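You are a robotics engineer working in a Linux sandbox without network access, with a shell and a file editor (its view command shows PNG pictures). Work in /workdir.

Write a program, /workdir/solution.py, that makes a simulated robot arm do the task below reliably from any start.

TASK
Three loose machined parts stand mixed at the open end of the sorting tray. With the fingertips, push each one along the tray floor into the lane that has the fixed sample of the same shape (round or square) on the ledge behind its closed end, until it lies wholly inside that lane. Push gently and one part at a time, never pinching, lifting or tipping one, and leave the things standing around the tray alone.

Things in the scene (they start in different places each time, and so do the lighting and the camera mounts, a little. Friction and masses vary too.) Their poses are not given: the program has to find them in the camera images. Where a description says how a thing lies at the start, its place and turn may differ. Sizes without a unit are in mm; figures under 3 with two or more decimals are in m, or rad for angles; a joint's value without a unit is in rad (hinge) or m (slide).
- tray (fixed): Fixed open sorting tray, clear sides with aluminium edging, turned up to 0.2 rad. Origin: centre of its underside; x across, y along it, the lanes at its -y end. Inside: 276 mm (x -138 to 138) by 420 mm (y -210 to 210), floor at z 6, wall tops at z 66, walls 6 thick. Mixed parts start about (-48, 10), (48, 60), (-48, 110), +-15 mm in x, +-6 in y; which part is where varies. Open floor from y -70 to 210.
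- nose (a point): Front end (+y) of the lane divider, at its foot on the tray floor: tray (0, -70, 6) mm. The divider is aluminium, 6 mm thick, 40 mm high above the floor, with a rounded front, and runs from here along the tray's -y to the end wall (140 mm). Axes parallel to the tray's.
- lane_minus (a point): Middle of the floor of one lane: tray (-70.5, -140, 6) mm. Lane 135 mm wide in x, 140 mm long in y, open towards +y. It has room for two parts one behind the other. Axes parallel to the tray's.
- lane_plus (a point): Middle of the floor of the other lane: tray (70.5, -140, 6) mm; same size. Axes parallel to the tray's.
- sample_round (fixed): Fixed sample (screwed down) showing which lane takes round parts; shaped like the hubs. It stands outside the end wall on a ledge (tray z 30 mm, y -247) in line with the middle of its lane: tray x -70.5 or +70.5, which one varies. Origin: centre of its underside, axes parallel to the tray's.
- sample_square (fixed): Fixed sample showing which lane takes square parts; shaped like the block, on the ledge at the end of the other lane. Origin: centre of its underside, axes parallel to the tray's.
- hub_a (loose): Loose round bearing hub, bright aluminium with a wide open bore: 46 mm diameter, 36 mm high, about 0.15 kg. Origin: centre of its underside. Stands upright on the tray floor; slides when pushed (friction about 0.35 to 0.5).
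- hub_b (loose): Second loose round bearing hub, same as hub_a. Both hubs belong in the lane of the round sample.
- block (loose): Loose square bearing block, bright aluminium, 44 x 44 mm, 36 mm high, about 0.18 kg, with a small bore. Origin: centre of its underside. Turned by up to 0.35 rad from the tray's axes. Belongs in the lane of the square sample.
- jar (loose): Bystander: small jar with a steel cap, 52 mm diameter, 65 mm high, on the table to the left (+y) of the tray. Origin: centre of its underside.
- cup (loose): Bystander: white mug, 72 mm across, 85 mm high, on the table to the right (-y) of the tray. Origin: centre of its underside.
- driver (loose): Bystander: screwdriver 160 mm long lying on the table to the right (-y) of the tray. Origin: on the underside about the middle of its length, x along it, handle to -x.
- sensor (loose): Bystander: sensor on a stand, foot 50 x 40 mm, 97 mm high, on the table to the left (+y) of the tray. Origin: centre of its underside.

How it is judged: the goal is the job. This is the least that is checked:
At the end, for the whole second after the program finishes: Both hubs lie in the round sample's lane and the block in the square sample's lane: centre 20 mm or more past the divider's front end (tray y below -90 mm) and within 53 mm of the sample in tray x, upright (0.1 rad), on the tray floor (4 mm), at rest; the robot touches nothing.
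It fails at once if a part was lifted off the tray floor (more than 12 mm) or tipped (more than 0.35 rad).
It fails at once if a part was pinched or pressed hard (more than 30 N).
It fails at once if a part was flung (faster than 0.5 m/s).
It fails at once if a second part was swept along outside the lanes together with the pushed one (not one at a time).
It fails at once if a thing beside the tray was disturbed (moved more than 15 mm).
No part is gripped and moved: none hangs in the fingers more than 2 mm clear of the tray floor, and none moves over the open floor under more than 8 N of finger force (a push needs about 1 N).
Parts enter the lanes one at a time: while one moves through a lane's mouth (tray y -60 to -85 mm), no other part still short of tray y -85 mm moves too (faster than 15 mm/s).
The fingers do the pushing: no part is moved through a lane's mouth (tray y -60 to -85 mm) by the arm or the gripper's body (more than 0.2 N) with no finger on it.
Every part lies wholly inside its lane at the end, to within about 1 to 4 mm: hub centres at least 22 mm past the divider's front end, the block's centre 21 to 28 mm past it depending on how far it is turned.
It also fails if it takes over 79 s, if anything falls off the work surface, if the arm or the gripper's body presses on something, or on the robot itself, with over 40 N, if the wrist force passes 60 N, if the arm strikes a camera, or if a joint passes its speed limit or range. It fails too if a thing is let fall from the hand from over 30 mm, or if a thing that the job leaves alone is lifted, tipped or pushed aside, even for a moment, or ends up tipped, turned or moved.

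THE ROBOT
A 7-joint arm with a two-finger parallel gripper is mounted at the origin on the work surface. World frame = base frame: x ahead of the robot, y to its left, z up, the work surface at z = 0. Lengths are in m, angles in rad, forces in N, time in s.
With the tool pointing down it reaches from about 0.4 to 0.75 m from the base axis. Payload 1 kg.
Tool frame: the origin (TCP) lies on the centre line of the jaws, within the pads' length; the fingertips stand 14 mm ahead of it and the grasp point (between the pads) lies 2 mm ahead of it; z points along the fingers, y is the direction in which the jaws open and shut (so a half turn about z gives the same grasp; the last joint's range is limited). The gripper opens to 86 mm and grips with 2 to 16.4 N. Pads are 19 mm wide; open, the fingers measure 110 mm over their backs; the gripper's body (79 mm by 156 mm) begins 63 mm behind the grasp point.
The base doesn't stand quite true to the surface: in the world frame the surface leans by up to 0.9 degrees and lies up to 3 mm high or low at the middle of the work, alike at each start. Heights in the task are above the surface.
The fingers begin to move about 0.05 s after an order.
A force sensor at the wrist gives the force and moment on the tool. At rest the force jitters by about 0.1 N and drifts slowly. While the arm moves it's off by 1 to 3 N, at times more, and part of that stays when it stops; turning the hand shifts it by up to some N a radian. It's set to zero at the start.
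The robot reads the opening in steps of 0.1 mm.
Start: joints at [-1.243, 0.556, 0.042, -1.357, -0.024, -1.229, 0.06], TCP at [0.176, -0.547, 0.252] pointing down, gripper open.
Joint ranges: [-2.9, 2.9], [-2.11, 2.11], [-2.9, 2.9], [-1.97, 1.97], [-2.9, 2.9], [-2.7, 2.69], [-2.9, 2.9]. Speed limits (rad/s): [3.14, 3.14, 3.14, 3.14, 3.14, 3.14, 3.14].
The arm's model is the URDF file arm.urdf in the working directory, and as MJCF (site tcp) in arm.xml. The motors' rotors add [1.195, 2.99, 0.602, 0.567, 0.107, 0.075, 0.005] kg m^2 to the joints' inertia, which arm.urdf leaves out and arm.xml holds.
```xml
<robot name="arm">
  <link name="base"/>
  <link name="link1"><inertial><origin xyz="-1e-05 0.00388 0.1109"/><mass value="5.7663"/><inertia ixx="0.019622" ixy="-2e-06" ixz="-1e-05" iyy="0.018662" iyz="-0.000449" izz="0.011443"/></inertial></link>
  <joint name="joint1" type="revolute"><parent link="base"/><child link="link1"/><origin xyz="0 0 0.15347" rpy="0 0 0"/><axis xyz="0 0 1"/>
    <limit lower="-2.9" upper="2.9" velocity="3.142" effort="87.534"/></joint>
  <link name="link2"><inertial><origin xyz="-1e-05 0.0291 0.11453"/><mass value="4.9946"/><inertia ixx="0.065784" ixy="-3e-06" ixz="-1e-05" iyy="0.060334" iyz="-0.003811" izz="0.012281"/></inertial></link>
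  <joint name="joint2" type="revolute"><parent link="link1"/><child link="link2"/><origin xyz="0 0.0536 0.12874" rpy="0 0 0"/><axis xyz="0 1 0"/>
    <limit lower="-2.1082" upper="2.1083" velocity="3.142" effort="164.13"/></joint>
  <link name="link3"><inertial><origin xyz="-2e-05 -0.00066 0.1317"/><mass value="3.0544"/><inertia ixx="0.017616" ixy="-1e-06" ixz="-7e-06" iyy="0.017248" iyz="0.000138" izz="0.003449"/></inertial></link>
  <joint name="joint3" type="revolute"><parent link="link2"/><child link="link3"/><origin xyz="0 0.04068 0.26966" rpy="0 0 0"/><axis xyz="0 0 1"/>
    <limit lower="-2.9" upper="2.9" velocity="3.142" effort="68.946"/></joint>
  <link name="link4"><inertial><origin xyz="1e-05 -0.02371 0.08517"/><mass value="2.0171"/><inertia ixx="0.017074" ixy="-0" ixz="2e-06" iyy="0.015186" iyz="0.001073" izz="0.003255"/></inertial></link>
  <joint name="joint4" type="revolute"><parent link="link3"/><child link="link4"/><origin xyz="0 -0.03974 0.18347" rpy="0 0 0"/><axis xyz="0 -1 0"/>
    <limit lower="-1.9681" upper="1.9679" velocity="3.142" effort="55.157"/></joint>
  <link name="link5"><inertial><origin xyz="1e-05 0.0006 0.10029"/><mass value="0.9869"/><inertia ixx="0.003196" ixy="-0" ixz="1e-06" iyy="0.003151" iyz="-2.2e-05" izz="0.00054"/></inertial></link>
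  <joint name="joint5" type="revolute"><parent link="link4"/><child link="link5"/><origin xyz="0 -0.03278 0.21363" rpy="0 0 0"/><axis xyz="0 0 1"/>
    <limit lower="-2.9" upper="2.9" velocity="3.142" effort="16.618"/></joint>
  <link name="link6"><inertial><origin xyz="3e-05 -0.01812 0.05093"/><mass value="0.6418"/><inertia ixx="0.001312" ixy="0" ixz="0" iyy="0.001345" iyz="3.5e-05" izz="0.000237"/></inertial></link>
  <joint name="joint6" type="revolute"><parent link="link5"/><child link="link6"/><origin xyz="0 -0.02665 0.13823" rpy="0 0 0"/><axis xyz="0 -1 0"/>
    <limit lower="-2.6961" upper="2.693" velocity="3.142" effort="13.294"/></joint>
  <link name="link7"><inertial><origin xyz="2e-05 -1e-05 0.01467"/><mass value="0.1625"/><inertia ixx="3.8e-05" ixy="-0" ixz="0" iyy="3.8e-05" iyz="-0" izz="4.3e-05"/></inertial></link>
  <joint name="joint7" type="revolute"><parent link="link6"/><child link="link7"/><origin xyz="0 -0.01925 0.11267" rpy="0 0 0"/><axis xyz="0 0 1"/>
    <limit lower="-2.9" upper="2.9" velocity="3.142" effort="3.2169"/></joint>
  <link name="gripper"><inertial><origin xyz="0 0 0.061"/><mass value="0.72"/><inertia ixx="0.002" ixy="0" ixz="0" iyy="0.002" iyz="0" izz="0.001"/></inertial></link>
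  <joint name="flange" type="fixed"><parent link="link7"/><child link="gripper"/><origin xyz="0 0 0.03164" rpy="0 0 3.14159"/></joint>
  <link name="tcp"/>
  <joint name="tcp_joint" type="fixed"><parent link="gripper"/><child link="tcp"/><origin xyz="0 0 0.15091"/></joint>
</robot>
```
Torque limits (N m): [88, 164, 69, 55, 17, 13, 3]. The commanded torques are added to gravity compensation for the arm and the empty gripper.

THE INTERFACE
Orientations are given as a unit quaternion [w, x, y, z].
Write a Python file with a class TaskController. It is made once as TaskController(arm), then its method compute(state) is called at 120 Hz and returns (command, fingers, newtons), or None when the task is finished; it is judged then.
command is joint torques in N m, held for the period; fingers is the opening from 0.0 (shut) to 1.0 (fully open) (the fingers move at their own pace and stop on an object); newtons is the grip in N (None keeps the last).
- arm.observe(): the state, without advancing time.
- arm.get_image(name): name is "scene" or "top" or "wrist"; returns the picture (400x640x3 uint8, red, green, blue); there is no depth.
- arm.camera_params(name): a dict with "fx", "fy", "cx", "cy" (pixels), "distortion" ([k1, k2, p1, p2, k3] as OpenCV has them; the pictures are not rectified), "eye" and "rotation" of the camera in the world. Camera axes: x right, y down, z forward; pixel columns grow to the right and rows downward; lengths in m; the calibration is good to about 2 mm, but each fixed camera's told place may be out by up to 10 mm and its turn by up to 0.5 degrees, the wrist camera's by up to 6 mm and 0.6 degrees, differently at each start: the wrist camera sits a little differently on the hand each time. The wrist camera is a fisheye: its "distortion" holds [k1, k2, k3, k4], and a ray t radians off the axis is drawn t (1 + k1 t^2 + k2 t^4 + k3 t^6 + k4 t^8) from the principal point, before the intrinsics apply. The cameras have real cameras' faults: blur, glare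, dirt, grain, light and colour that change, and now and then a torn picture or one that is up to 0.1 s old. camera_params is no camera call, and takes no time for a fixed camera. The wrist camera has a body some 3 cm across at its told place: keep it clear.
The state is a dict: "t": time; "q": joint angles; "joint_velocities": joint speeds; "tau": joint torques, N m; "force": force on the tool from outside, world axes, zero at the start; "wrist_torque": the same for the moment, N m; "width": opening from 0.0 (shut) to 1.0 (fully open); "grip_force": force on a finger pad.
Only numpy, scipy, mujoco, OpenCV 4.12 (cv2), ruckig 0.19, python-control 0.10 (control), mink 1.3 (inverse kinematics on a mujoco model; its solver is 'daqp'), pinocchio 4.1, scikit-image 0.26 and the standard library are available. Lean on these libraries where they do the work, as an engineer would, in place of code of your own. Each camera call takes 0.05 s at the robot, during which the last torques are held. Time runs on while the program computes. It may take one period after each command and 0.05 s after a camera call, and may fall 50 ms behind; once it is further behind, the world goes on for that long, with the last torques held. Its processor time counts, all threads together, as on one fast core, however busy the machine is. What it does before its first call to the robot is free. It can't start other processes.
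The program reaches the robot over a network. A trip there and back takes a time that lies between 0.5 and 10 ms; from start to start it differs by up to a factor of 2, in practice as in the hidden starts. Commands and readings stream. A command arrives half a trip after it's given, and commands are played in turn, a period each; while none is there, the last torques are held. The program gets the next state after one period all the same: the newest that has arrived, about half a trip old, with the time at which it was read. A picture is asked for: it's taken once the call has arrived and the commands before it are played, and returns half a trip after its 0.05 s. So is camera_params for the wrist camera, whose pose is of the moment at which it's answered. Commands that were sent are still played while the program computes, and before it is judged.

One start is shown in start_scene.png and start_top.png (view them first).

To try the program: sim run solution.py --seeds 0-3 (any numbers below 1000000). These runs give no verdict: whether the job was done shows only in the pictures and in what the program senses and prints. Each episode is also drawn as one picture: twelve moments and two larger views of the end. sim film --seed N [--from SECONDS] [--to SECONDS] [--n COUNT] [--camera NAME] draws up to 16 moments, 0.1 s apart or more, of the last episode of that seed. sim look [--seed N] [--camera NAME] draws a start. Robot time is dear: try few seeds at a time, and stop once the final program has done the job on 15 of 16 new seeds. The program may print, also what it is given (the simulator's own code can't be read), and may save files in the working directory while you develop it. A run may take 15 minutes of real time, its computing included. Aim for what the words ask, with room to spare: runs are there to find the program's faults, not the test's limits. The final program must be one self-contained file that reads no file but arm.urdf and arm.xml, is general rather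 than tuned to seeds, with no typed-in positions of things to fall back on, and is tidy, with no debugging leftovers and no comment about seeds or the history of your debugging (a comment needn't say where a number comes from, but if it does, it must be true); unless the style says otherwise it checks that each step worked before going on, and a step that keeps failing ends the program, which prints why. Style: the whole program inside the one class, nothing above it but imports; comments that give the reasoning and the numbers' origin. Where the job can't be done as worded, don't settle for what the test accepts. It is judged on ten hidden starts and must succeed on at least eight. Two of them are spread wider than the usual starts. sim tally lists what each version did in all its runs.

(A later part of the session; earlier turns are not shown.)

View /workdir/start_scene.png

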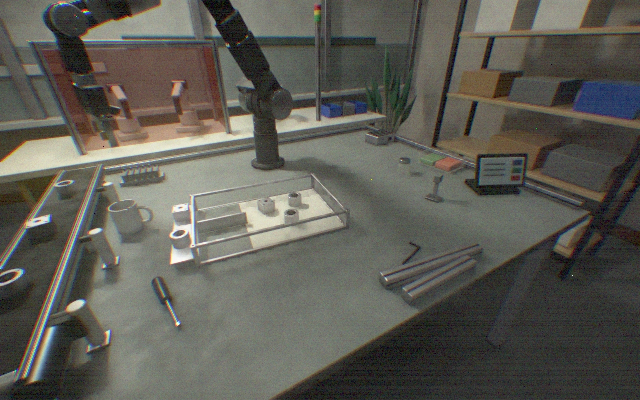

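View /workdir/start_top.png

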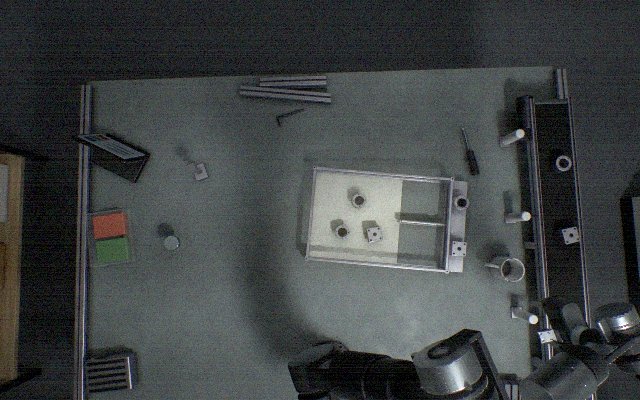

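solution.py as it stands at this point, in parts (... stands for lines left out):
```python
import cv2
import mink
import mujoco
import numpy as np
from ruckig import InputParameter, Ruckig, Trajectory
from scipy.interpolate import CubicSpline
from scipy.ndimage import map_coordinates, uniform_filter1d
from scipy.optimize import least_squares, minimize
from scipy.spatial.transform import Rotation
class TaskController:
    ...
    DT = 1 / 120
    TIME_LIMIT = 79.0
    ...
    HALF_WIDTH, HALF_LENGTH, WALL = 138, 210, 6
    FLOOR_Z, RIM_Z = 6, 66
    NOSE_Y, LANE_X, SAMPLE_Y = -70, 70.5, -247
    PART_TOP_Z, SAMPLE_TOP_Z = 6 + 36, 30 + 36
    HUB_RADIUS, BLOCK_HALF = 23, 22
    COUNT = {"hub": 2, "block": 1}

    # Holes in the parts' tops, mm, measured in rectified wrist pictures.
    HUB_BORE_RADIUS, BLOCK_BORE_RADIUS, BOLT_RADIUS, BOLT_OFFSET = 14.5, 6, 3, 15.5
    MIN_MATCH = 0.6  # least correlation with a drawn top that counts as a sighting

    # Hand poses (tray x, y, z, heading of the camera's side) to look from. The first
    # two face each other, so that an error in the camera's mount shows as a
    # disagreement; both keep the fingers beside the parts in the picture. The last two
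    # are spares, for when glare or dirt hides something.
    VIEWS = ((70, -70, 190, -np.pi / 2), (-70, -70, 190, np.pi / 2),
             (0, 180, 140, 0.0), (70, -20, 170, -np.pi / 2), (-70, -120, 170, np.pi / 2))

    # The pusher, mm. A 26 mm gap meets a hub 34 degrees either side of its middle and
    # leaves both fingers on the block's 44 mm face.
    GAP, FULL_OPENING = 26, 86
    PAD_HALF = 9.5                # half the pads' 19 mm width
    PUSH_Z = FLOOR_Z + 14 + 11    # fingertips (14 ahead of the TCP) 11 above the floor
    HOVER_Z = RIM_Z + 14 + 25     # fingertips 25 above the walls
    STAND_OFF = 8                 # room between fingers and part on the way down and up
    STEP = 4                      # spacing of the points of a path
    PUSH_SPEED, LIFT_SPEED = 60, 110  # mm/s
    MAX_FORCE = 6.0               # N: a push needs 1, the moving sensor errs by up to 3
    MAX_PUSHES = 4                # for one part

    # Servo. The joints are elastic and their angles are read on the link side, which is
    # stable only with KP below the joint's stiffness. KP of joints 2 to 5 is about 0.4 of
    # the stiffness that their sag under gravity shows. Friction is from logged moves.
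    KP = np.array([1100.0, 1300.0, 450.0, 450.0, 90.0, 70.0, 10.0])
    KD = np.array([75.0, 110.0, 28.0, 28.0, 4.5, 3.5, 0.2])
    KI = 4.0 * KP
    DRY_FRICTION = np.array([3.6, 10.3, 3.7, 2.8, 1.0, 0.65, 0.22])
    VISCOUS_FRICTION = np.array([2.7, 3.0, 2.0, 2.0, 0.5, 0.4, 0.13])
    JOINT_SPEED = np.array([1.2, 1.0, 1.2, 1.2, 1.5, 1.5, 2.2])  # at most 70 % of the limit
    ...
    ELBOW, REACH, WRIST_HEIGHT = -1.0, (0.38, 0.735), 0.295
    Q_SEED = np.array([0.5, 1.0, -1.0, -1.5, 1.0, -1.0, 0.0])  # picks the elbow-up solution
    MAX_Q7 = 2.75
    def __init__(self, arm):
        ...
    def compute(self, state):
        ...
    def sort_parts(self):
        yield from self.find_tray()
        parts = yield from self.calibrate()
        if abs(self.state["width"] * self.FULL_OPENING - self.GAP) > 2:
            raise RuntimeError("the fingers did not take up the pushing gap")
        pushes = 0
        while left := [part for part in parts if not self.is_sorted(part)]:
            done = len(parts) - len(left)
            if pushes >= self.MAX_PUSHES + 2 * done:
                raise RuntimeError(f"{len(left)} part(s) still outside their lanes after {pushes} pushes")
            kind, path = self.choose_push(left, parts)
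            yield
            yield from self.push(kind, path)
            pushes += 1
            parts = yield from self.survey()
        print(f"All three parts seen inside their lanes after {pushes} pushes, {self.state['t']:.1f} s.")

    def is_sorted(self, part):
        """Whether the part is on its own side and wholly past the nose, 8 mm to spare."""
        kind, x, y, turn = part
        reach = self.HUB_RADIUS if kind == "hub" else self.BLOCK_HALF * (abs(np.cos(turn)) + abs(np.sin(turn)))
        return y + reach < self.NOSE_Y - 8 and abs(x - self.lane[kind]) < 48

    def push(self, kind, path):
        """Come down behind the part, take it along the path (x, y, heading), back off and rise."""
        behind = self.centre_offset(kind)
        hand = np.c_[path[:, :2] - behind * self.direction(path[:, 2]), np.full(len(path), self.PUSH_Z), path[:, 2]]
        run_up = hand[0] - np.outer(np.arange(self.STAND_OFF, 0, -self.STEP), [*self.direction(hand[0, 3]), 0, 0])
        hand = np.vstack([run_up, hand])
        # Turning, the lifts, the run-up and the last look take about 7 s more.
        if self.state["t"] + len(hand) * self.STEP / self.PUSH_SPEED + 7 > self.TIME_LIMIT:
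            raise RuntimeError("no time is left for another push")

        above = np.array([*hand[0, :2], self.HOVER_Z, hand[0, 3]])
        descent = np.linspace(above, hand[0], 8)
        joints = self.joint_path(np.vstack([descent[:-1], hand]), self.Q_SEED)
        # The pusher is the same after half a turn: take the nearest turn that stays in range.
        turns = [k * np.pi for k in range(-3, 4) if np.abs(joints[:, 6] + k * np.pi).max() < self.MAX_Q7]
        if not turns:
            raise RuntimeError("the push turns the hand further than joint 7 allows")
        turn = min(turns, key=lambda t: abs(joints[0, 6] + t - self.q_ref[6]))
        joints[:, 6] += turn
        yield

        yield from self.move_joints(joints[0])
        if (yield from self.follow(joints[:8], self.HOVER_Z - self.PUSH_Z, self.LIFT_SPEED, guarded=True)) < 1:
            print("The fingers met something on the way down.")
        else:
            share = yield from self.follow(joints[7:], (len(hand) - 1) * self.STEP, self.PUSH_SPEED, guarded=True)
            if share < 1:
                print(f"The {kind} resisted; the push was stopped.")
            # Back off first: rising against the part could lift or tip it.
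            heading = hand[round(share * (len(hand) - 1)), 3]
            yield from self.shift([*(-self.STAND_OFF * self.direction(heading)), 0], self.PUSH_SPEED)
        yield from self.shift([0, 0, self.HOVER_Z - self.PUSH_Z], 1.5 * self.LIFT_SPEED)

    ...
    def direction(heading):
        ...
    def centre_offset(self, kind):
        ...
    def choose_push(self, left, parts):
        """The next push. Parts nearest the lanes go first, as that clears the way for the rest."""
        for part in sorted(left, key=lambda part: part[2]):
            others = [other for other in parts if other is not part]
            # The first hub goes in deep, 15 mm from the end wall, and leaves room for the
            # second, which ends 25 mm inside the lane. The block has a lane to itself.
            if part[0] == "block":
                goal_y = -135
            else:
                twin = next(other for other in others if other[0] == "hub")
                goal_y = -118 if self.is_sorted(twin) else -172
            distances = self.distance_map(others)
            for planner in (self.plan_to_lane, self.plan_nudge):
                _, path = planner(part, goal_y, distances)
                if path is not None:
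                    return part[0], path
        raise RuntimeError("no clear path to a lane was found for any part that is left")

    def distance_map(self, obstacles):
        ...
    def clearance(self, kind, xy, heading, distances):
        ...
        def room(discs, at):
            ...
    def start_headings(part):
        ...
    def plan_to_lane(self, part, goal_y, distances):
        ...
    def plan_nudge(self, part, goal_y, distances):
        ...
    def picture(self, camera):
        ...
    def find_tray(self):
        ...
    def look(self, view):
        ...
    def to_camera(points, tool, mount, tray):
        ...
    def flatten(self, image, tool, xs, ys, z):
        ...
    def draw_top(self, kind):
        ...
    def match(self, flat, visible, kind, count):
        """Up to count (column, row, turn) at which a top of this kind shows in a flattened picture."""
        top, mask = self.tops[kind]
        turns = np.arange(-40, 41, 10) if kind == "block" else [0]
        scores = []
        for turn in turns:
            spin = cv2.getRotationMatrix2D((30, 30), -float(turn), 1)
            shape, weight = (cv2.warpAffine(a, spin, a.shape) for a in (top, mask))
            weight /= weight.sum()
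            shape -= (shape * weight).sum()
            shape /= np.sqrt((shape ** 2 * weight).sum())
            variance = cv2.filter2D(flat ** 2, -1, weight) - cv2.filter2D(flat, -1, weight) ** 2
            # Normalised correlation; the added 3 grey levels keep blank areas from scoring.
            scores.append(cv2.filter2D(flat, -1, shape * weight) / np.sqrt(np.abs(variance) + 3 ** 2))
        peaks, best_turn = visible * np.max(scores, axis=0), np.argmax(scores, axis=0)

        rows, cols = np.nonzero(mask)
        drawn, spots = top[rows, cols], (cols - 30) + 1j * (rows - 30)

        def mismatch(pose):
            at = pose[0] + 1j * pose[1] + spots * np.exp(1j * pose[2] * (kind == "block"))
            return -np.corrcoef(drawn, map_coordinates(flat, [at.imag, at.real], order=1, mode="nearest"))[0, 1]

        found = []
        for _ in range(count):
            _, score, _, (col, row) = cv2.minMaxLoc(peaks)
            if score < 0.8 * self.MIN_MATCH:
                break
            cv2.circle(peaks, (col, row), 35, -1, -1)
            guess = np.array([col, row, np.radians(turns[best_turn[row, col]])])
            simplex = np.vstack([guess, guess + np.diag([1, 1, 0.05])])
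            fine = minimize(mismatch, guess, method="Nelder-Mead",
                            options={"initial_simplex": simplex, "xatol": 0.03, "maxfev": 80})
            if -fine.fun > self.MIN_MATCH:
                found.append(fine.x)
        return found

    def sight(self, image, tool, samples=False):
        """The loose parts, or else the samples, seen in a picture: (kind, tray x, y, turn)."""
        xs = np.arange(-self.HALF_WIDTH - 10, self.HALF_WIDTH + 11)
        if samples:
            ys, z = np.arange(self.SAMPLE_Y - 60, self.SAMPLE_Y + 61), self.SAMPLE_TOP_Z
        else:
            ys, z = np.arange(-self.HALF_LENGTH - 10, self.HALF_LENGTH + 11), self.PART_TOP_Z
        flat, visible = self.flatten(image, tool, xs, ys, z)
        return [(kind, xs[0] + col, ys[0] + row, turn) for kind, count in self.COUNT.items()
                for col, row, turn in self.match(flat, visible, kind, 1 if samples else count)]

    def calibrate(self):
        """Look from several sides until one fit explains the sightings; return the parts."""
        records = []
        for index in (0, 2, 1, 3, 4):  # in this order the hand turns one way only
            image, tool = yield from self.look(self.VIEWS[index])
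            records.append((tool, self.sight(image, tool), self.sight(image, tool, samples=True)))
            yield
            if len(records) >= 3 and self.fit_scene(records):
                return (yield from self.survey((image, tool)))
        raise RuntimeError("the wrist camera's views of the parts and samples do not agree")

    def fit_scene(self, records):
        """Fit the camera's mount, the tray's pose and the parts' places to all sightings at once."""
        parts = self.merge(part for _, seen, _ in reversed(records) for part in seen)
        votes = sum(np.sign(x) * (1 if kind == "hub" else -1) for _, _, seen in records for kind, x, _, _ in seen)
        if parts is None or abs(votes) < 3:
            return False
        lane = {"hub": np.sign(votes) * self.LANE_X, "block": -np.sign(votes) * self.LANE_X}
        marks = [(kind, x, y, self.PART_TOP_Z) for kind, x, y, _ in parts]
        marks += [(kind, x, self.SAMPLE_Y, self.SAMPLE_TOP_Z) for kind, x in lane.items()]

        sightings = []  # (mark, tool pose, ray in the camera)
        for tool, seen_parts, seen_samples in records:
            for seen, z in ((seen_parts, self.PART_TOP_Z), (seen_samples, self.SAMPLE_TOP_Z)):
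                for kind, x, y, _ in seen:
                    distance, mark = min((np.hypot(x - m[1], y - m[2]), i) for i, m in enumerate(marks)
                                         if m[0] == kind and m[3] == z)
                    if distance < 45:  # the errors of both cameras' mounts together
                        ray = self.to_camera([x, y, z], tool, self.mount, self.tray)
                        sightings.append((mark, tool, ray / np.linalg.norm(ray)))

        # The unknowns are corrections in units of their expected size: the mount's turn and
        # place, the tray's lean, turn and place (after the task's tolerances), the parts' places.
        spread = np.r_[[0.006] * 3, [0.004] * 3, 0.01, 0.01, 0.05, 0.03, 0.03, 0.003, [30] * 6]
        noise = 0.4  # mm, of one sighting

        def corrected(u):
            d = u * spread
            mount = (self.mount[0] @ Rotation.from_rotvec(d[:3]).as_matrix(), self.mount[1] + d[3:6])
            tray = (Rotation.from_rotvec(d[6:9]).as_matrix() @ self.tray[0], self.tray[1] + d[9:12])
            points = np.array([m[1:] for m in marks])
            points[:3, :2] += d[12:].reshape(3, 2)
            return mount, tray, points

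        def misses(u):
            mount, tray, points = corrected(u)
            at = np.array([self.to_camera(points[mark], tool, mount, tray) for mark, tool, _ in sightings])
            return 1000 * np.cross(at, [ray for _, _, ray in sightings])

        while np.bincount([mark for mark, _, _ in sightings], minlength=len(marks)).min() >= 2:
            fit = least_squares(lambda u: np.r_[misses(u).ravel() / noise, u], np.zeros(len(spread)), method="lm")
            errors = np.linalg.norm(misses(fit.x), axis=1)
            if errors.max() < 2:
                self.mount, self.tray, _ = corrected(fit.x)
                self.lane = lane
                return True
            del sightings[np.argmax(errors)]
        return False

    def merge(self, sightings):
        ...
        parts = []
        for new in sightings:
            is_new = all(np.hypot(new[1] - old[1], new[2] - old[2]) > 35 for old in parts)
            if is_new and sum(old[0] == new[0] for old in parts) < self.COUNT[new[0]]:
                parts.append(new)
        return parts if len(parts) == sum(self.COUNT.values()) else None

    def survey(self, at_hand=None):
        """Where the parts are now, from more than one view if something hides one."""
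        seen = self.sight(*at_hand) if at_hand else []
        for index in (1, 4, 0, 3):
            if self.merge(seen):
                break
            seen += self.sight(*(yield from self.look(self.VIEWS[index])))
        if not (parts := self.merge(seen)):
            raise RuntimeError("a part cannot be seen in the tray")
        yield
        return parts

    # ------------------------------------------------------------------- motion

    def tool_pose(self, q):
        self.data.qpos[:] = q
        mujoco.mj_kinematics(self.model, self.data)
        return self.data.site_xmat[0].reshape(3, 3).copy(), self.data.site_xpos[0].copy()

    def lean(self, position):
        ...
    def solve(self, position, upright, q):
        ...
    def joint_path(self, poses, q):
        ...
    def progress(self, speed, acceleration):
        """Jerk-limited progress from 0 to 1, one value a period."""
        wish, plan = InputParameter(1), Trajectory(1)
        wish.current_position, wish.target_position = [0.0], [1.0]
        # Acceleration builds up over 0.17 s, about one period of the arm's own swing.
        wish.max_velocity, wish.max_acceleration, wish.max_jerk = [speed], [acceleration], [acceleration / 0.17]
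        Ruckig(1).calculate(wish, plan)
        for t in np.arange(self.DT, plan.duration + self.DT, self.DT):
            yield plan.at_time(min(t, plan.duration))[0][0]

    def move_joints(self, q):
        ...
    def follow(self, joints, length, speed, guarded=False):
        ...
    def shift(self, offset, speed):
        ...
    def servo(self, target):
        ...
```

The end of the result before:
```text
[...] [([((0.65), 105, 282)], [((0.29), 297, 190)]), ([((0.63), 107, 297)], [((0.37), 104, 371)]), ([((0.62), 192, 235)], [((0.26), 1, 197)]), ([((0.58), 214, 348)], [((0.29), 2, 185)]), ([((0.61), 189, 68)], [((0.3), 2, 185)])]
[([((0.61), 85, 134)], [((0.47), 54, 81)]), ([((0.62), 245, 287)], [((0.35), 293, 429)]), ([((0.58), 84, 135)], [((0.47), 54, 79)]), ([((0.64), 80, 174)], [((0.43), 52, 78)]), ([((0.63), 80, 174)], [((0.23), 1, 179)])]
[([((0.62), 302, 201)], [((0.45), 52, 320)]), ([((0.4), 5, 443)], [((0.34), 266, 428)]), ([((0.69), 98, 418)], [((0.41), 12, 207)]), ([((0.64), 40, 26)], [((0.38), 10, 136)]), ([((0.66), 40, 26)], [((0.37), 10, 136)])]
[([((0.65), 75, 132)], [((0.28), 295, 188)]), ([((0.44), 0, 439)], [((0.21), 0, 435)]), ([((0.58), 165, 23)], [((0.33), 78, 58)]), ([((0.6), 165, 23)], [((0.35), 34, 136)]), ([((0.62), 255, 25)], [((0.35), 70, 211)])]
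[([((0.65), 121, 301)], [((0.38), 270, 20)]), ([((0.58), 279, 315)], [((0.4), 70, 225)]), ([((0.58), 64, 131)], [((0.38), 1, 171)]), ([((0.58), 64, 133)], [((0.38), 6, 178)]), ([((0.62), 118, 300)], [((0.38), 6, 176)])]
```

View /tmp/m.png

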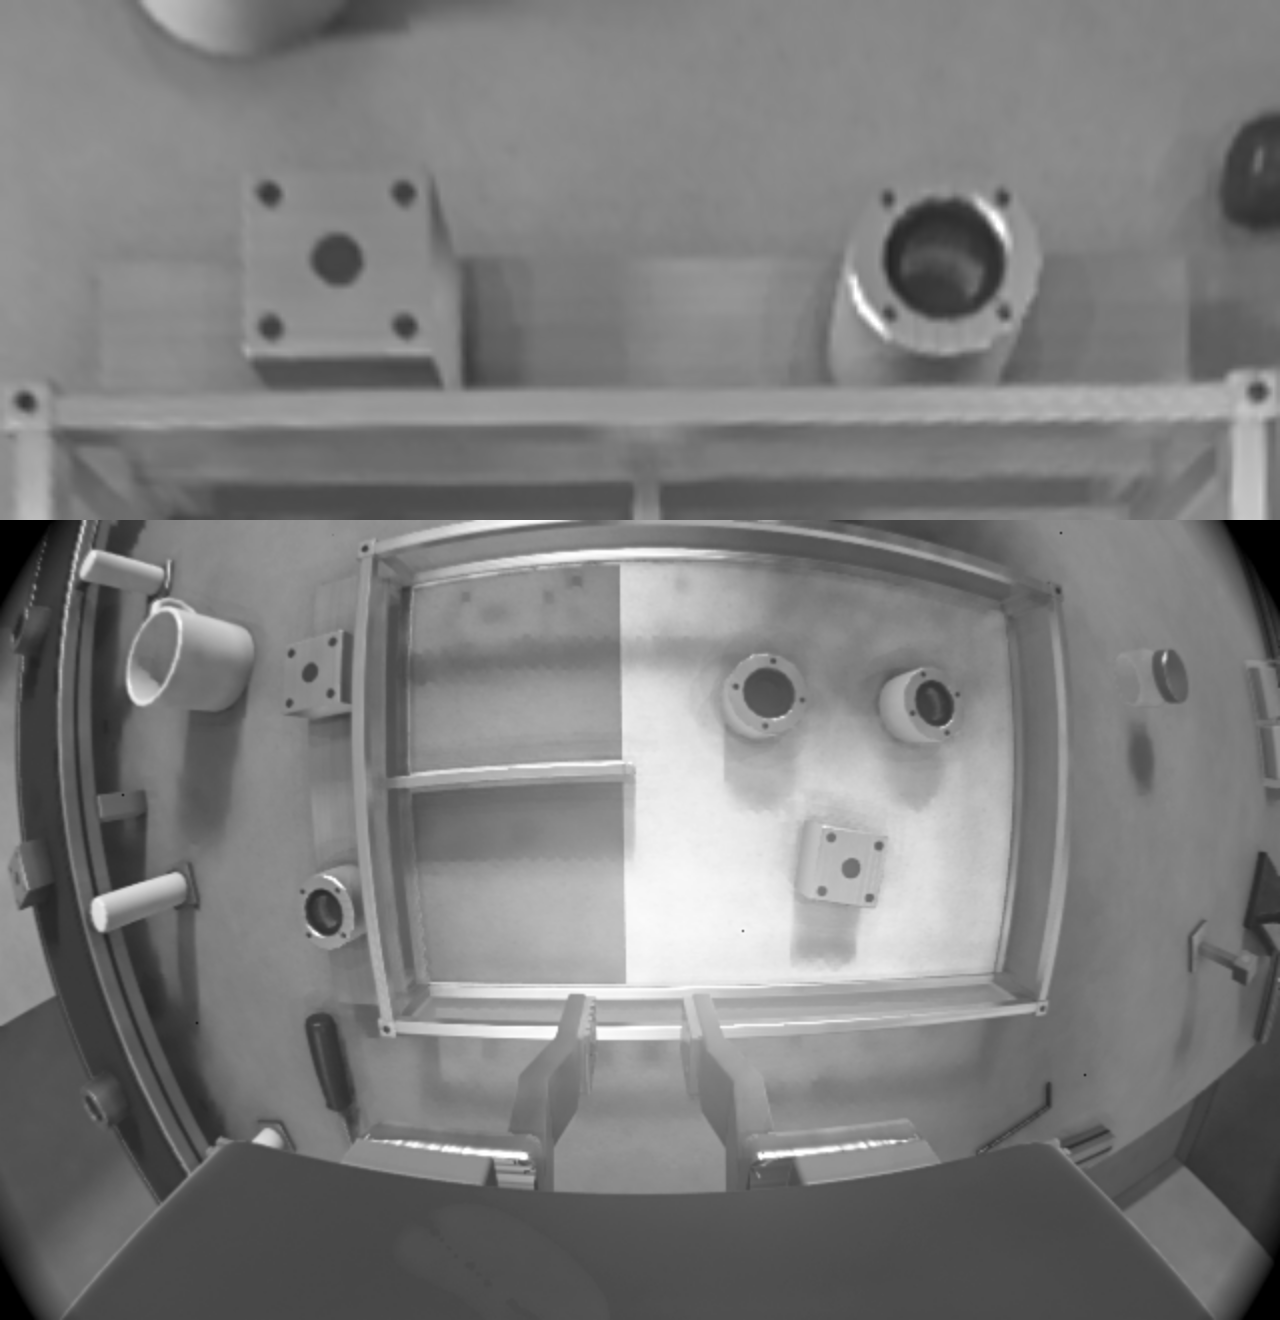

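```bash
cd /workdir; python - <<'E'
s=open('solution.py').read()
def rep(a,b):
    global s
    assert s.count(a)==1,a
    s=s.replace(a,b)
def span(a,b,new):
    global s
    i=s.index(a);j=s.index(b,i);s=s[:i]+new+s[j:]
rep('''    MIN_MATCH = 0.6  # least correlation with a drawn top that counts as a sighting
''','''    # Least correlation with a drawn top that counts as a sighting. In wrist pictures real
    # tops score 0.8 or more; shadows score up to 0.7 as a hub and about 0.5 as the block.
    MIN_MATCH = {"hub": 0.75, "block": 0.65}
''')
span('    # Hand poses (tray x, y, z, heading of the camera','    # The pusher, mm.','''    # Hand poses (tray x, y, z, heading of the camera's side) to look from. The first and
    # third see the whole tray past the fingers, from opposite sides, so that an error in
    # the camera's mount shows as a disagreement. The second is a close view of the open
    # floor. The last two are spares, for when glare or dirt hides something.
    VIEWS = ((70, -70, 190, -np.pi / 2), (0, 180, 140, 0.0), (-70, -70, 190, np.pi / 2),
             (-70, -120, 170, np.pi / 2), (70, -20, 170, -np.pi / 2))

''')
rep('MAX_PUSHES = 4                # for one part','MAX_TRIES = 4                 # pushes in a row that bring no part home')
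span('        pushes = 0\n','    def is_sorted','''        pushes = tries = 0
        while left := [part for part in parts if not self.is_sorted(part)]:
            if tries == self.MAX_TRIES:
                raise RuntimeError(f"{tries} pushes in a row brought no part into its lane")
            part, path = self.choose_push(left, parts)
            yield
            yield from self.push(part[0], path)
            parts = yield from self.survey([(part[0], *path[-1]) if old is part else old for old in parts])
            pushes += 1
            tries = 0 if sum(not self.is_sorted(part) for part in parts) < len(left) else tries + 1
        print(f"All three parts seen inside their lanes after {pushes} pushes, {self.state['t']:.1f} s.")

''')
rep('return part[0], path','return part, path')
rep('"""The next push. Parts nearest the lanes go first, as that clears the way for the rest."""','"""The next (part, path). Parts nearest the lanes go first, which clears the way for the rest."""')
rep('take about 7 s more','take up to 7 s more')
rep('''        peaks, best_turn = visible * np.max(scores, axis=0), np.argmax(scores, axis=0)
''','''        peaks, best_turn = np.max(scores, axis=0), np.argmax(scores, axis=0)
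        peaks *= visible & np.pad(np.ones(np.subtract(flat.shape, 48), bool), 24)  # whole tops only
''')
rep('''        found = []
        for _ in range(count):''','''        found = []
        for _ in range(count):''')
rep('score < 0.8 * self.MIN_MATCH:','score < self.MIN_MATCH[kind] - 0.15:  # more than refining can make up')
rep('-fine.fun > self.MIN_MATCH:','-fine.fun > self.MIN_MATCH[kind]:')
rep('self.SAMPLE_Y - 60, self.SAMPLE_Y + 61','self.SAMPLE_Y - 70, self.SAMPLE_Y + 71')
span('        for index in (0, 2, 1, 3, 4):','        raise RuntimeError("the wrist camera','''        for view in self.VIEWS:
            image, tool = yield from self.look(view)
            records.append((tool, self.sight(image, tool), self.sight(image, tool, samples=True)))
            yield
            if len(records) >= 3 and (fitted := self.fit_scene(records)):
                return (yield from self.survey(fitted, self.sight(image, tool)))
''')
rep('''to all sightings at once."""''','''to all sightings at once.

        Returns the parts' places, or None if the sightings do not bear a fit out.
        """''')
rep('''        if parts is None or abs(votes) < 3:
            return False''','''        if parts is None or abs(votes) < 3:  # each sighting of a sample votes for the hubs' side
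            return None''')
rep('''                self.mount, self.tray, _ = corrected(fit.x)
                self.lane = lane
                return True
            del sightings[np.argmax(errors)]
        return False''','''                self.mount, self.tray, points = corrected(fit.x)
                self.lane = lane
                return [(part[0], x, y) for part, (x, y, _) in zip(parts, points)]
            del sightings[np.argmax(errors)]
        return None''')
rep('''        while np.bincount(''','''        # Drop the worst sighting until all agree to 2 mm, as long as each mark keeps two.
        while np.bincount(''')
span('    def survey(','    # ------------------------------------------------------------------- motion','''    def survey(self, expected, seen=()):
        """Where the parts are now.

        A sighting is believed if it lies within 4 mm of where such a part is expected or of a
        sighting from another view. More views are taken until all three parts are believed.
        """
        witnesses, believed = list(expected), []
        views = [self.VIEWS[index] for index in (2, 3, 0, 4, 1)]
        while True:
            believed += [new for new in seen if any(
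                new[0] == old[0] and np.hypot(new[1] - old[1], new[2] - old[2]) < 4 for old in witnesses)]
            witnesses += seen
            yield
            if parts := self.merge(believed):
                return parts
            if not views:
                raise RuntimeError("a part cannot be seen for certain from any view")
            seen = self.sight(*(yield from self.look(views.pop(0))))

''')
rep("# Acceleration builds up over 0.17 s, about one period of the arm's own swing.","# Acceleration builds up over 0.17 s, so as not to set the elastic joints swinging.")
open('solution.py','w').write(s)
w=open('dev/wrap.txt').read()
w=w.replace("def survey(s,at=None):","def survey(s,*a):").replace("super().survey(at)","super().survey(*a)").replace("print('fit',ok,","print('fit',bool(ok),")
open('dev/wrap.txt','w').write(w)
E
cat solution.py dev/wrap.txt > dev/logged.py
cat dev/logged.py - > dev/fault.py <<'E'
_U=TaskController
class TaskController(_U):
    done=()
    def push(s,kind,path):
        if kind not in s.done:
            s.done+=(kind,)
            if kind=='hub': path=np.vstack([path,path[-1]+np.outer(np.arange(4,33,4),[*s.direction(path[-1,2]),0])])
            else: path=path[:len(path)//2]
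        yield from super().push(kind,path)
E
sim run dev/fault.py --seeds 7
```

```text
seed 7: ran (46.96 s, 1.07 s of it while the program computed)
  peaks (forces smoothed over 0.04 s; joint_speed as a share of its limit): {'wrist_N': 6.95, 'joint_speed': 0.7}
  printed:
    fit True [(3, 2), (3, 0), (3, 2)] [0.5 1.8 1.1] tray [0.5705 0.1367 0.0006] [1. 8. 1.] [-0.101 -0.004  0.011] 70.5
    6.7 hub(-48.3 10.7 0.04) hub(-56.2 112.6 0.06) block(59.4 61.9 -0.33)
      push hub [-48.29  10.72   1.22] [  79.7  -202.73    0.  ]
    The hub resisted; the push was stopped.
    18.1 hub(-55.7 112.5 0.01) block(59.4 61.8 -0.34) hub(79.3 -187.6 -0.02)
      push block [59.42 61.81 -0.34] [-20.45 -22.15  -1.  ]
    26.9 hub(-55.7 112.5 0.03) hub(79.3 -186.8 -0.01) block(-20.8 -21.7 0.57)
      push block [-20.81 -21.67  -1.  ] [ -76.44 -136.24   -0.  ]
    35.2 hub(-55.7 112.5 0.02) hub(79.4 -187.2 0.01) block(-75.5 -136.8 -0.00)
      push hub [-55.7  112.51   0.7 ] [  73.56 -117.95    0.35]
    45.7 hub(73.3 -117.5 -0.00) hub(79.3 -187.2 0.02) block(-75.5 -136.8 0.00)
    All three parts seen inside their lanes after 4 pushes, 45.7 s.
    /workdir/data/f_1799216796960.pkl
seed 7 drawn, picture: /workdir/pics/film_15_7.png
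1 run
```

```bash
cd /workdir; python -m pyflakes solution.py 2>/dev/null; awk 'length>120' solution.py; sim run solution.py --seeds 100-107
```

```text
        pixels = ideal * (1 + r2 * (k1 + r2 * (k2 + r2 * k3))) * [camera["fx"], camera["fy"]] + [camera["cx"], camera["cy"]]
seed 100: ran (44.85 s, 1.06 s of it while the program computed)
  peaks (forces smoothed over 0.04 s; joint_speed as a share of its limit): {'wrist_N': 1.75, 'joint_speed': 0.7}
  printed:
    All three parts seen inside their lanes after 4 pushes, 43.5 s.
seed 101: ran (39.13 s, 0.87 s of it while the program computed)
  peaks (forces smoothed over 0.04 s; joint_speed as a share of its limit): {'wrist_N': 2.14, 'joint_speed': 0.7}
  printed:
    All three parts seen inside their lanes after 3 pushes, 37.8 s.
seed 102: ran (38.02 s, 0.83 s of it while the program computed)
  peaks (forces smoothed over 0.04 s; joint_speed as a share of its limit): {'wrist_N': 1.44, 'joint_speed': 0.7}
  printed:
    All three parts seen inside their lanes after 3 pushes, 36.7 s.
seed 103: ran (37.62 s, 0.83 s of it while the program computed)
  peaks (forces smoothed over 0.04 s; joint_speed as a share of its limit): {'wrist_N': 2.3, 'joint_speed': 0.7}
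  printed:
    All three parts seen inside their lanes after 3 pushes, 36.3 s.
seed 104: ran (37.19 s, 0.84 s of it while the program computed)
  peaks (forces smoothed over 0.04 s; joint_speed as a share of its limit): {'wrist_N': 1.41, 'joint_speed': 0.7}
  printed:
    All three parts seen inside their lanes after 3 pushes, 35.9 s.
seed 105: ran (37.61 s, 0.84 s of it while the program computed)
  peaks (forces smoothed over 0.04 s; joint_speed as a share of its limit): {'wrist_N': 2.03, 'joint_speed': 0.7}
  printed:
    All three parts seen inside their lanes after 3 pushes, 36.3 s.
seed 106: ran (37.71 s, 0.8 s of it while the program computed)
  peaks (forces smoothed over 0.04 s; joint_speed as a share of its limit): {'wrist_N': 1.5, 'joint_speed': 0.7}
  printed:
    All three parts seen inside their lanes after 3 pushes, 36.4 s.
seed 107: ran (39.9 s, 0.86 s of it while the program computed)
  peaks (forces smoothed over 0.04 s; joint_speed as a share of its limit): {'wrist_N': 1.69, 'joint_speed': 0.7}
  printed:
    All three parts seen inside their lanes after 3 pushes, 38.6 s.
seed 100 drawn, picture: /workdir/pics/film_23_100.png
seed 101 drawn, picture: /workdir/pics/film_23_101.png
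seed 102 drawn, picture: /workdir/pics/film_23_102.png
seed 103 drawn, picture: /workdir/pics/film_23_103.png
seed 104 drawn, picture: /workdir/pics/film_23_104.png
seed 105 drawn, picture: /workdir/pics/film_23_105.png
seed 106 drawn, picture: /workdir/pics/film_23_106.png
seed 107 drawn, picture: /workdir/pics/film_23_107.png
8 run
```

```bash
cd /workdir; sim run solution.py --seeds 108-115 | grep -v drawn; python -c "
import cv2,numpy as np,glob
I=[cv2.imread(glob.glob(f'pics/film_*_{k}.png')[0])[675:1000,40:540] for k in range(100,116)]
cv2.imwrite('/tmp/m.png',np.vstack([np.hstack(I[k:k+4]) for k in range(0,16,4)]))
I=[cv2.resize(np.vstack([(i:=cv2.imread(glob.glob(f'pics/film_*_{k}.png')[0]))[60:190,:300],i[510:640,900:]]),None,fx=1.6,fy=1.6) for k in range(100,116)]
cv2.imwrite('/tmp/p.png',np.vstack([np.hstack(I[k:k+4]) for k in range(0,16,4)]))
"; sim tally
```

View /tmp/m.png

View /tmp/p.png

```text
seed 108: ran (38.64 s, 0.88 s of it while the program computed)
  peaks (forces smoothed over 0.04 s; joint_speed as a share of its limit): {'wrist_N': 2.04, 'joint_speed': 0.7}
  printed:
    All three parts seen inside their lanes after 3 pushes, 37.3 s.
seed 109: ran (36.91 s, 0.84 s of it while the program computed)
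  peaks (forces smoothed over 0.04 s; joint_speed as a share of its limit): {'wrist_N': 1.91, 'joint_speed': 0.7}
  printed:
    All three parts seen inside their lanes after 3 pushes, 35.6 s.
seed 110: ran (38.16 s, 0.83 s of it while the program computed)
  peaks (forces smoothed over 0.04 s; joint_speed as a share of its limit): {'wrist_N': 2.02, 'joint_speed': 0.7}
  printed:
    All three parts seen inside their lanes after 3 pushes, 36.9 s.
seed 111: ran (37.23 s, 0.91 s of it while the program computed)
  peaks (forces smoothed over 0.04 s; joint_speed as a share of its limit): {'wrist_N': 1.28, 'joint_speed': 0.7}
  printed:
    All three parts seen inside their lanes after 3 pushes, 35.9 s.
seed 112: ran (38.23 s, 0.83 s of it while the program computed)
  peaks (forces smoothed over 0.04 s; joint_speed as a share of its limit): {'wrist_N': 1.65, 'joint_speed': 0.7}
  printed:
    All three parts seen inside their lanes after 3 pushes, 36.9 s.
seed 113: ran (37.74 s, 0.86 s of it while the program computed)
  peaks (forces smoothed over 0.04 s; joint_speed as a share of its limit): {'wrist_N': 1.8, 'joint_speed': 0.7}
  printed:
    All three parts seen inside their lanes after 3 pushes, 36.4 s.
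seed 114: ran (37.81 s, 0.82 s of it while the program computed)
  peaks (forces smoothed over 0.04 s; joint_speed as a share of its limit): {'wrist_N': 2.03, 'joint_speed': 0.7}
  printed:
    All three parts seen inside their lanes after 3 pushes, 36.5 s.
seed 115: ran (37.73 s, 0.91 s of it while the program computed)
  peaks (forces smoothed over 0.04 s; joint_speed as a share of its limit): {'wrist_N': 1.45, 'joint_speed': 0.7}
  printed:
    All three parts seen inside their lanes after 3 pushes, 36.4 s.
8 run
version 1, dev/grab.py: 6 runs, on seeds 0-5; peak wrist force 1 N, highest fall 0 mm, largest shift of a thing to be left alone 0 mm
version 2, dev/r1.py: 1 runs, on seeds 0; peak wrist force 2 N, highest fall 0 mm, largest shift of a thing to be left alone 0 mm
version 3, dev/logged.py: 1 runs, on seeds 0; peak wrist force 2 N, highest fall 0 mm, largest shift of a thing to be left alone 0 mm
version 4, dev/logged.py: 6 runs, on seeds 1-6; peak wrist force 2 N, highest fall 0 mm, largest shift of a thing to be left alone 0 mm
version 5, dev/fault.py: 1 runs, on seeds 7; peak wrist force 7 N, highest fall 0 mm, largest shift of a thing to be left alone 0 mm
version 6, solution.py as it stands: 16 runs, on seeds 100-115; peak wrist force 2 N, highest fall 0 mm, largest shift of a thing to be left alone 0 mm
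```

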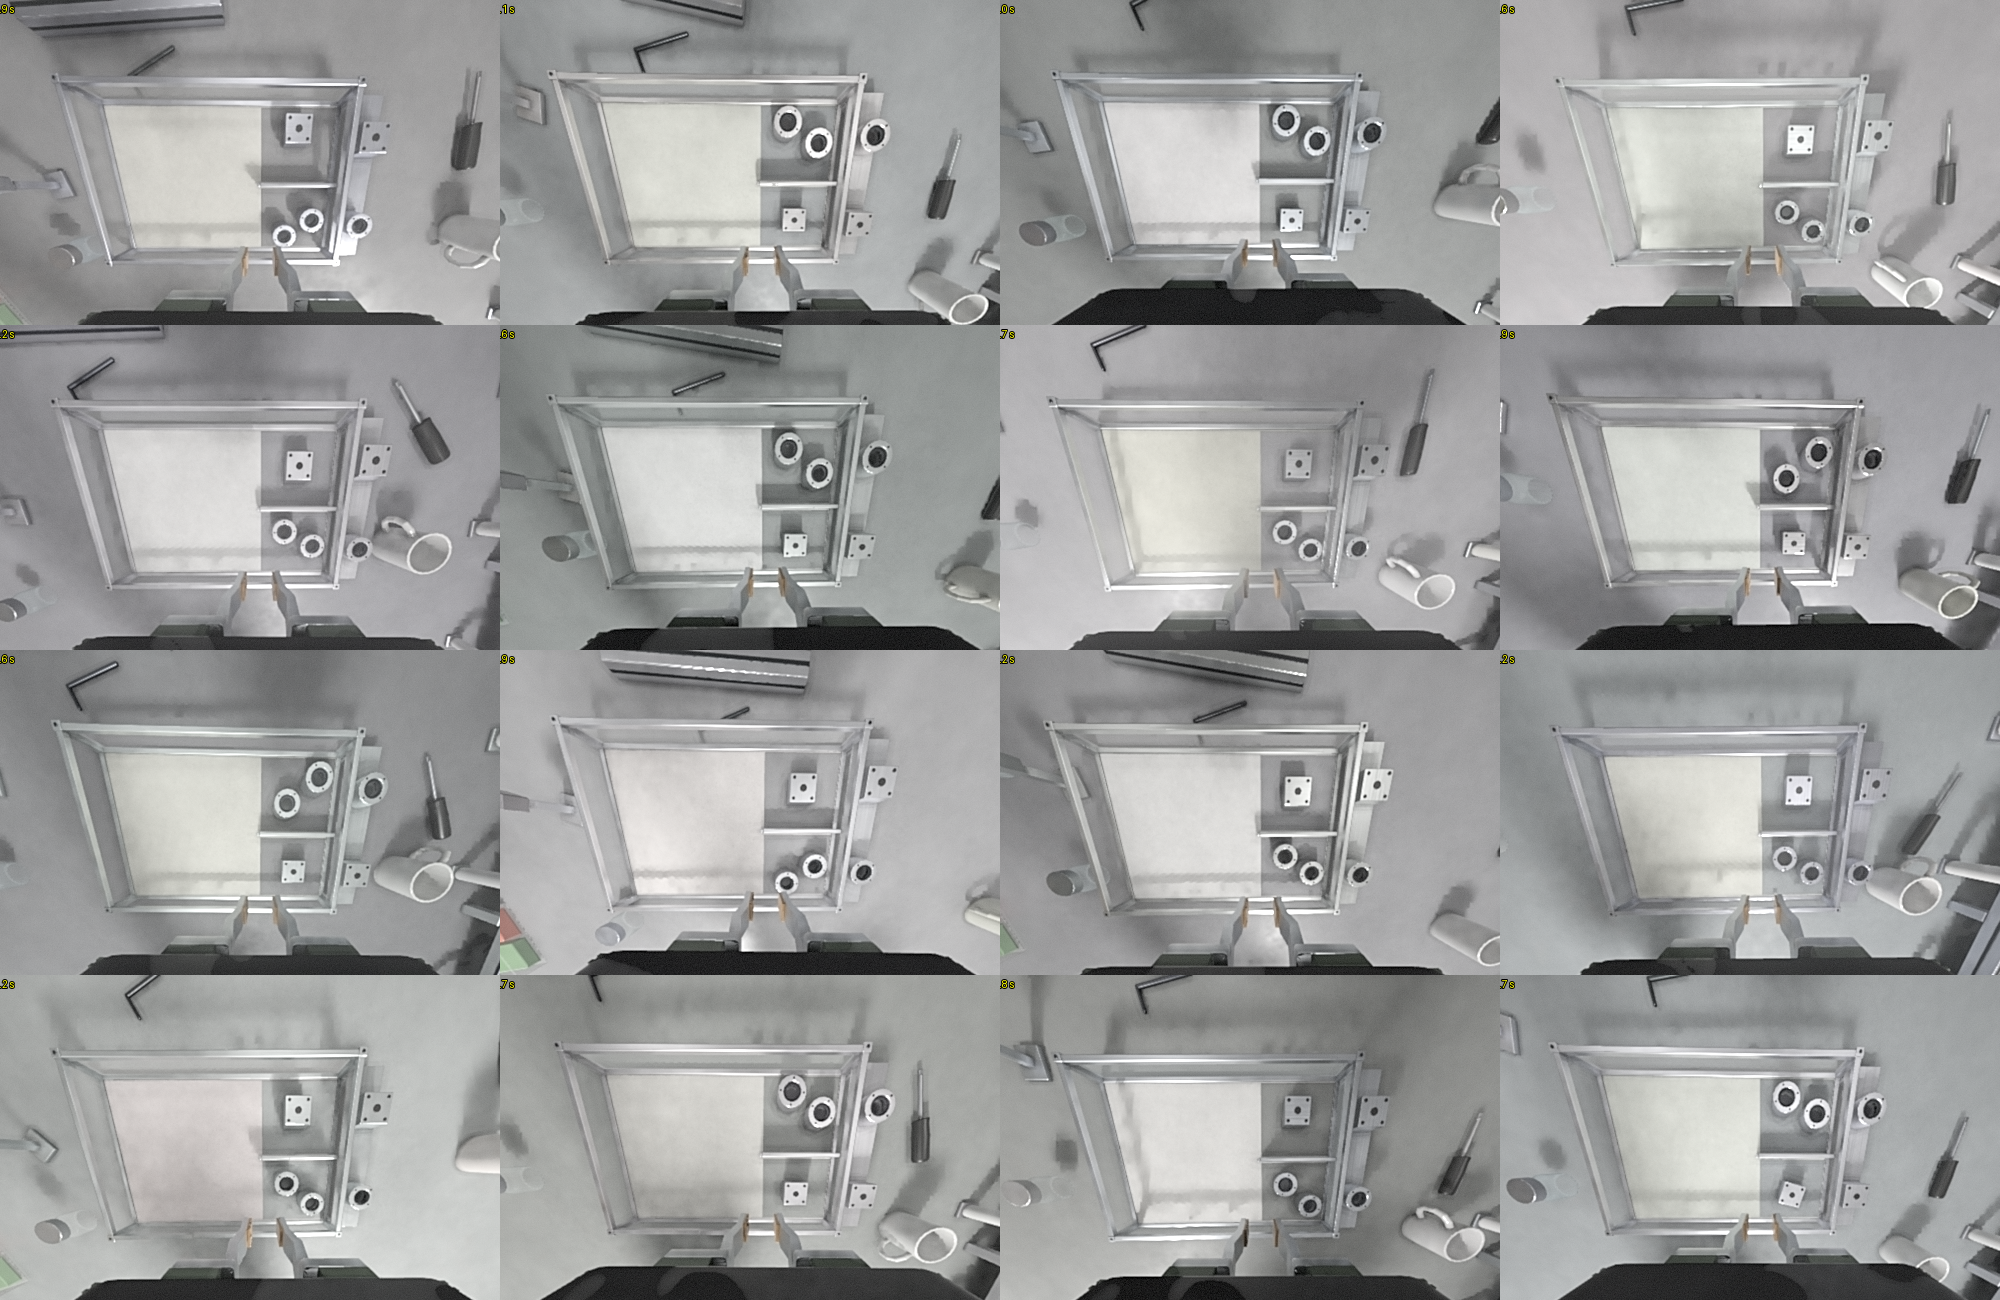

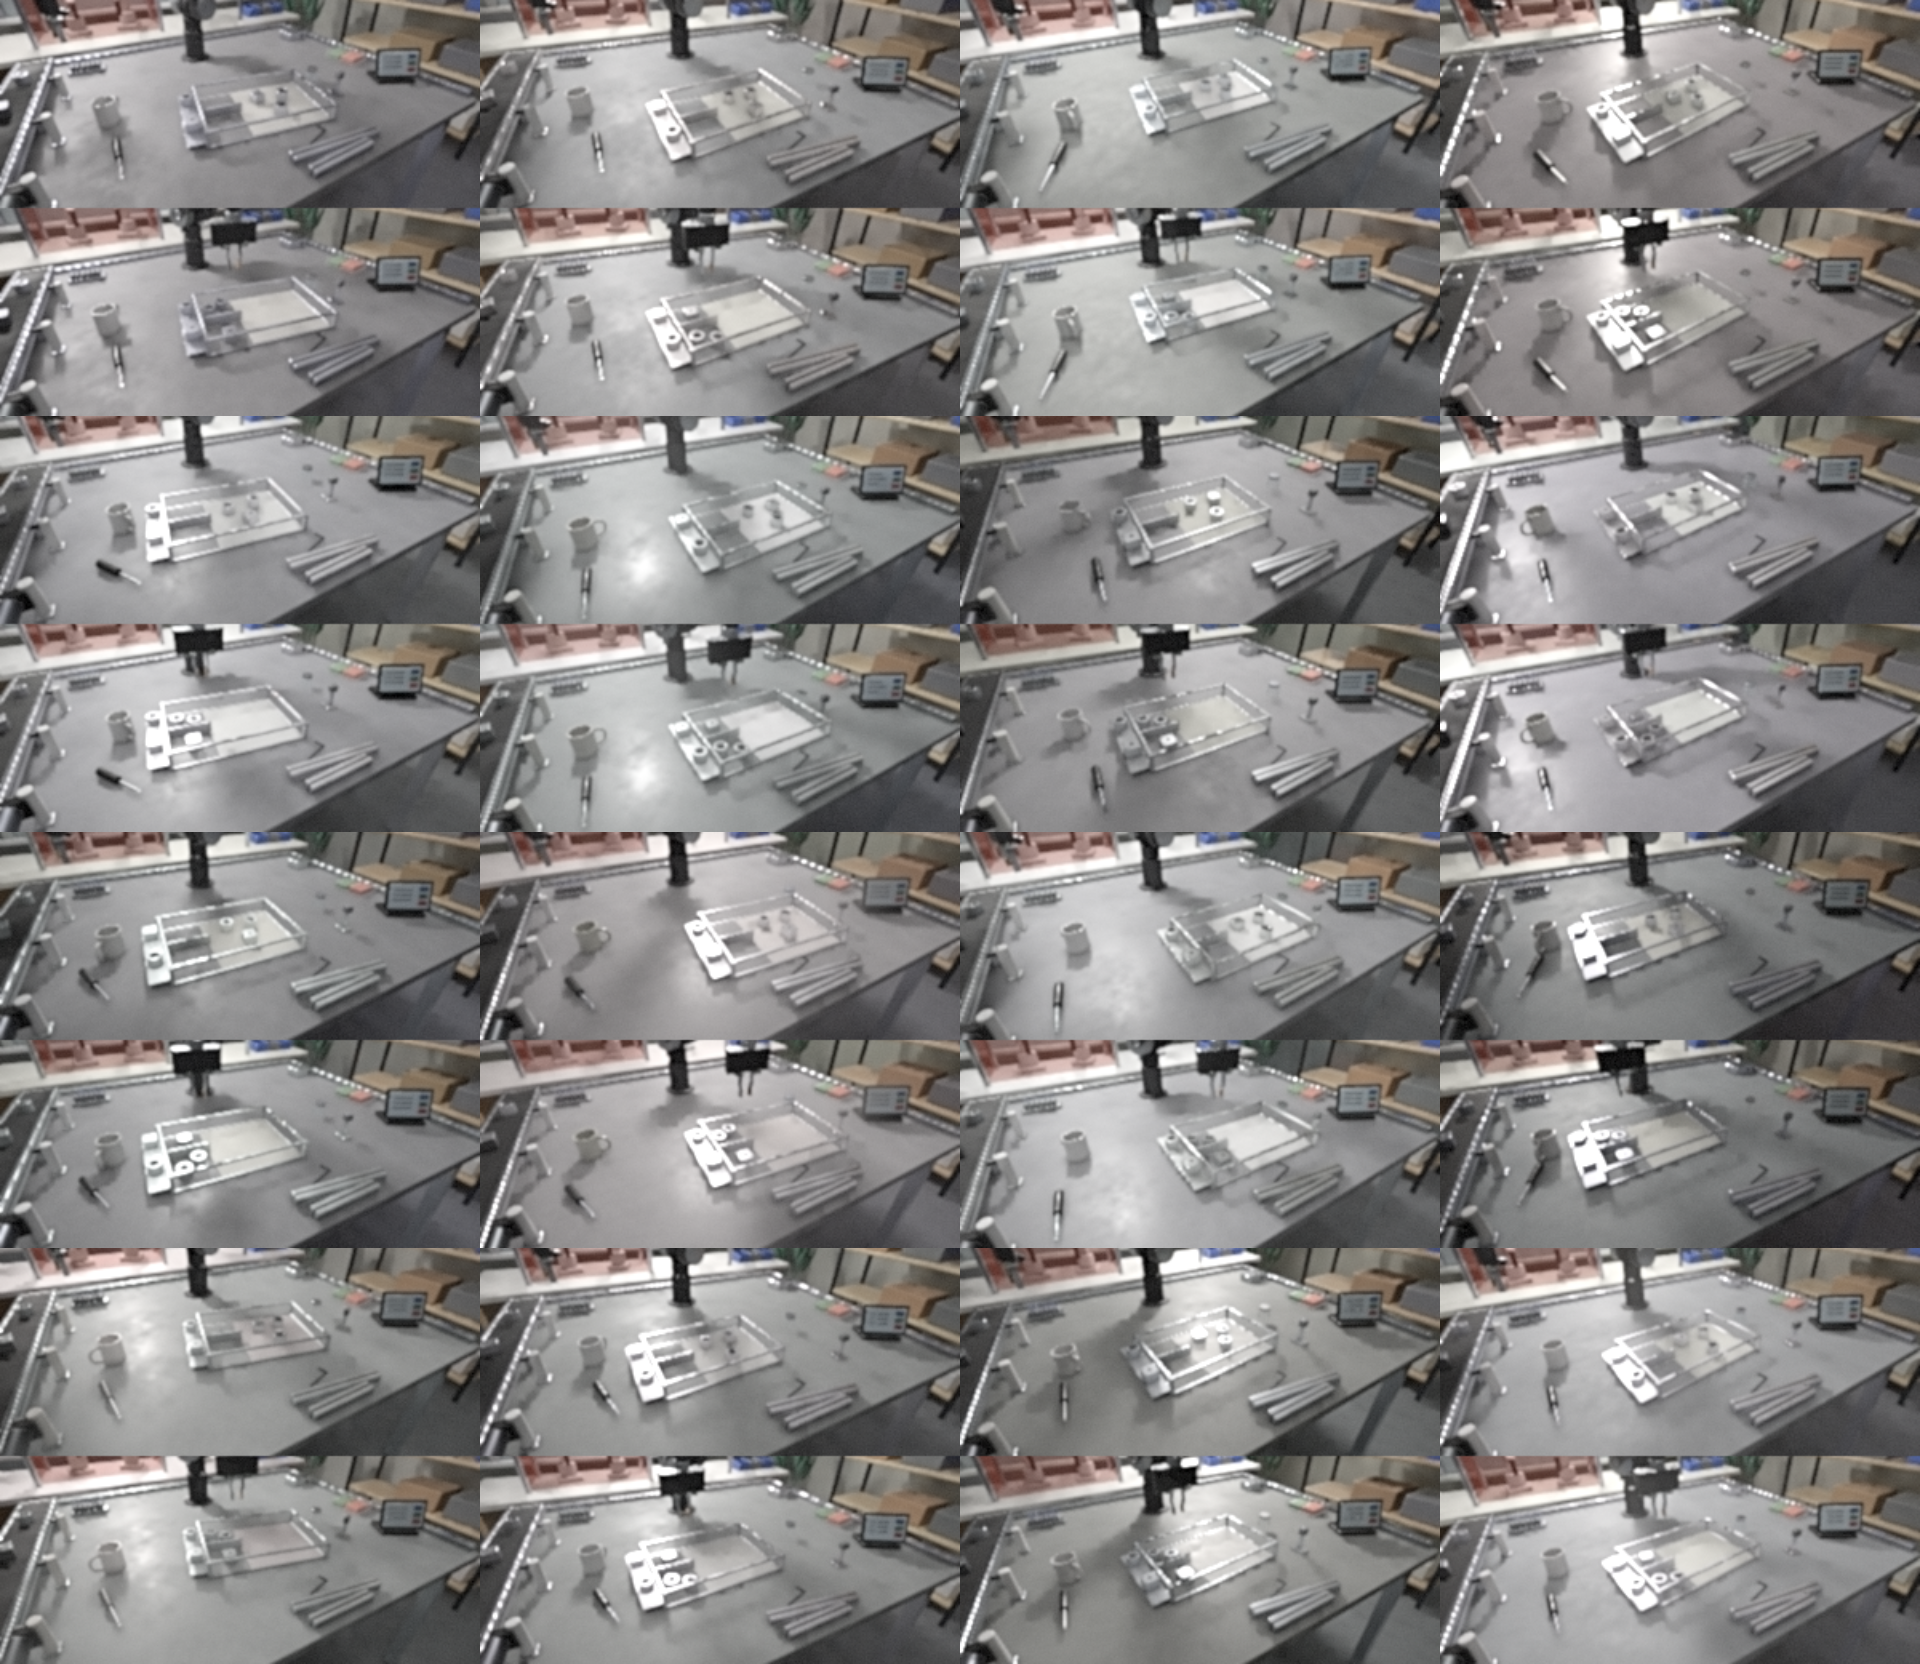

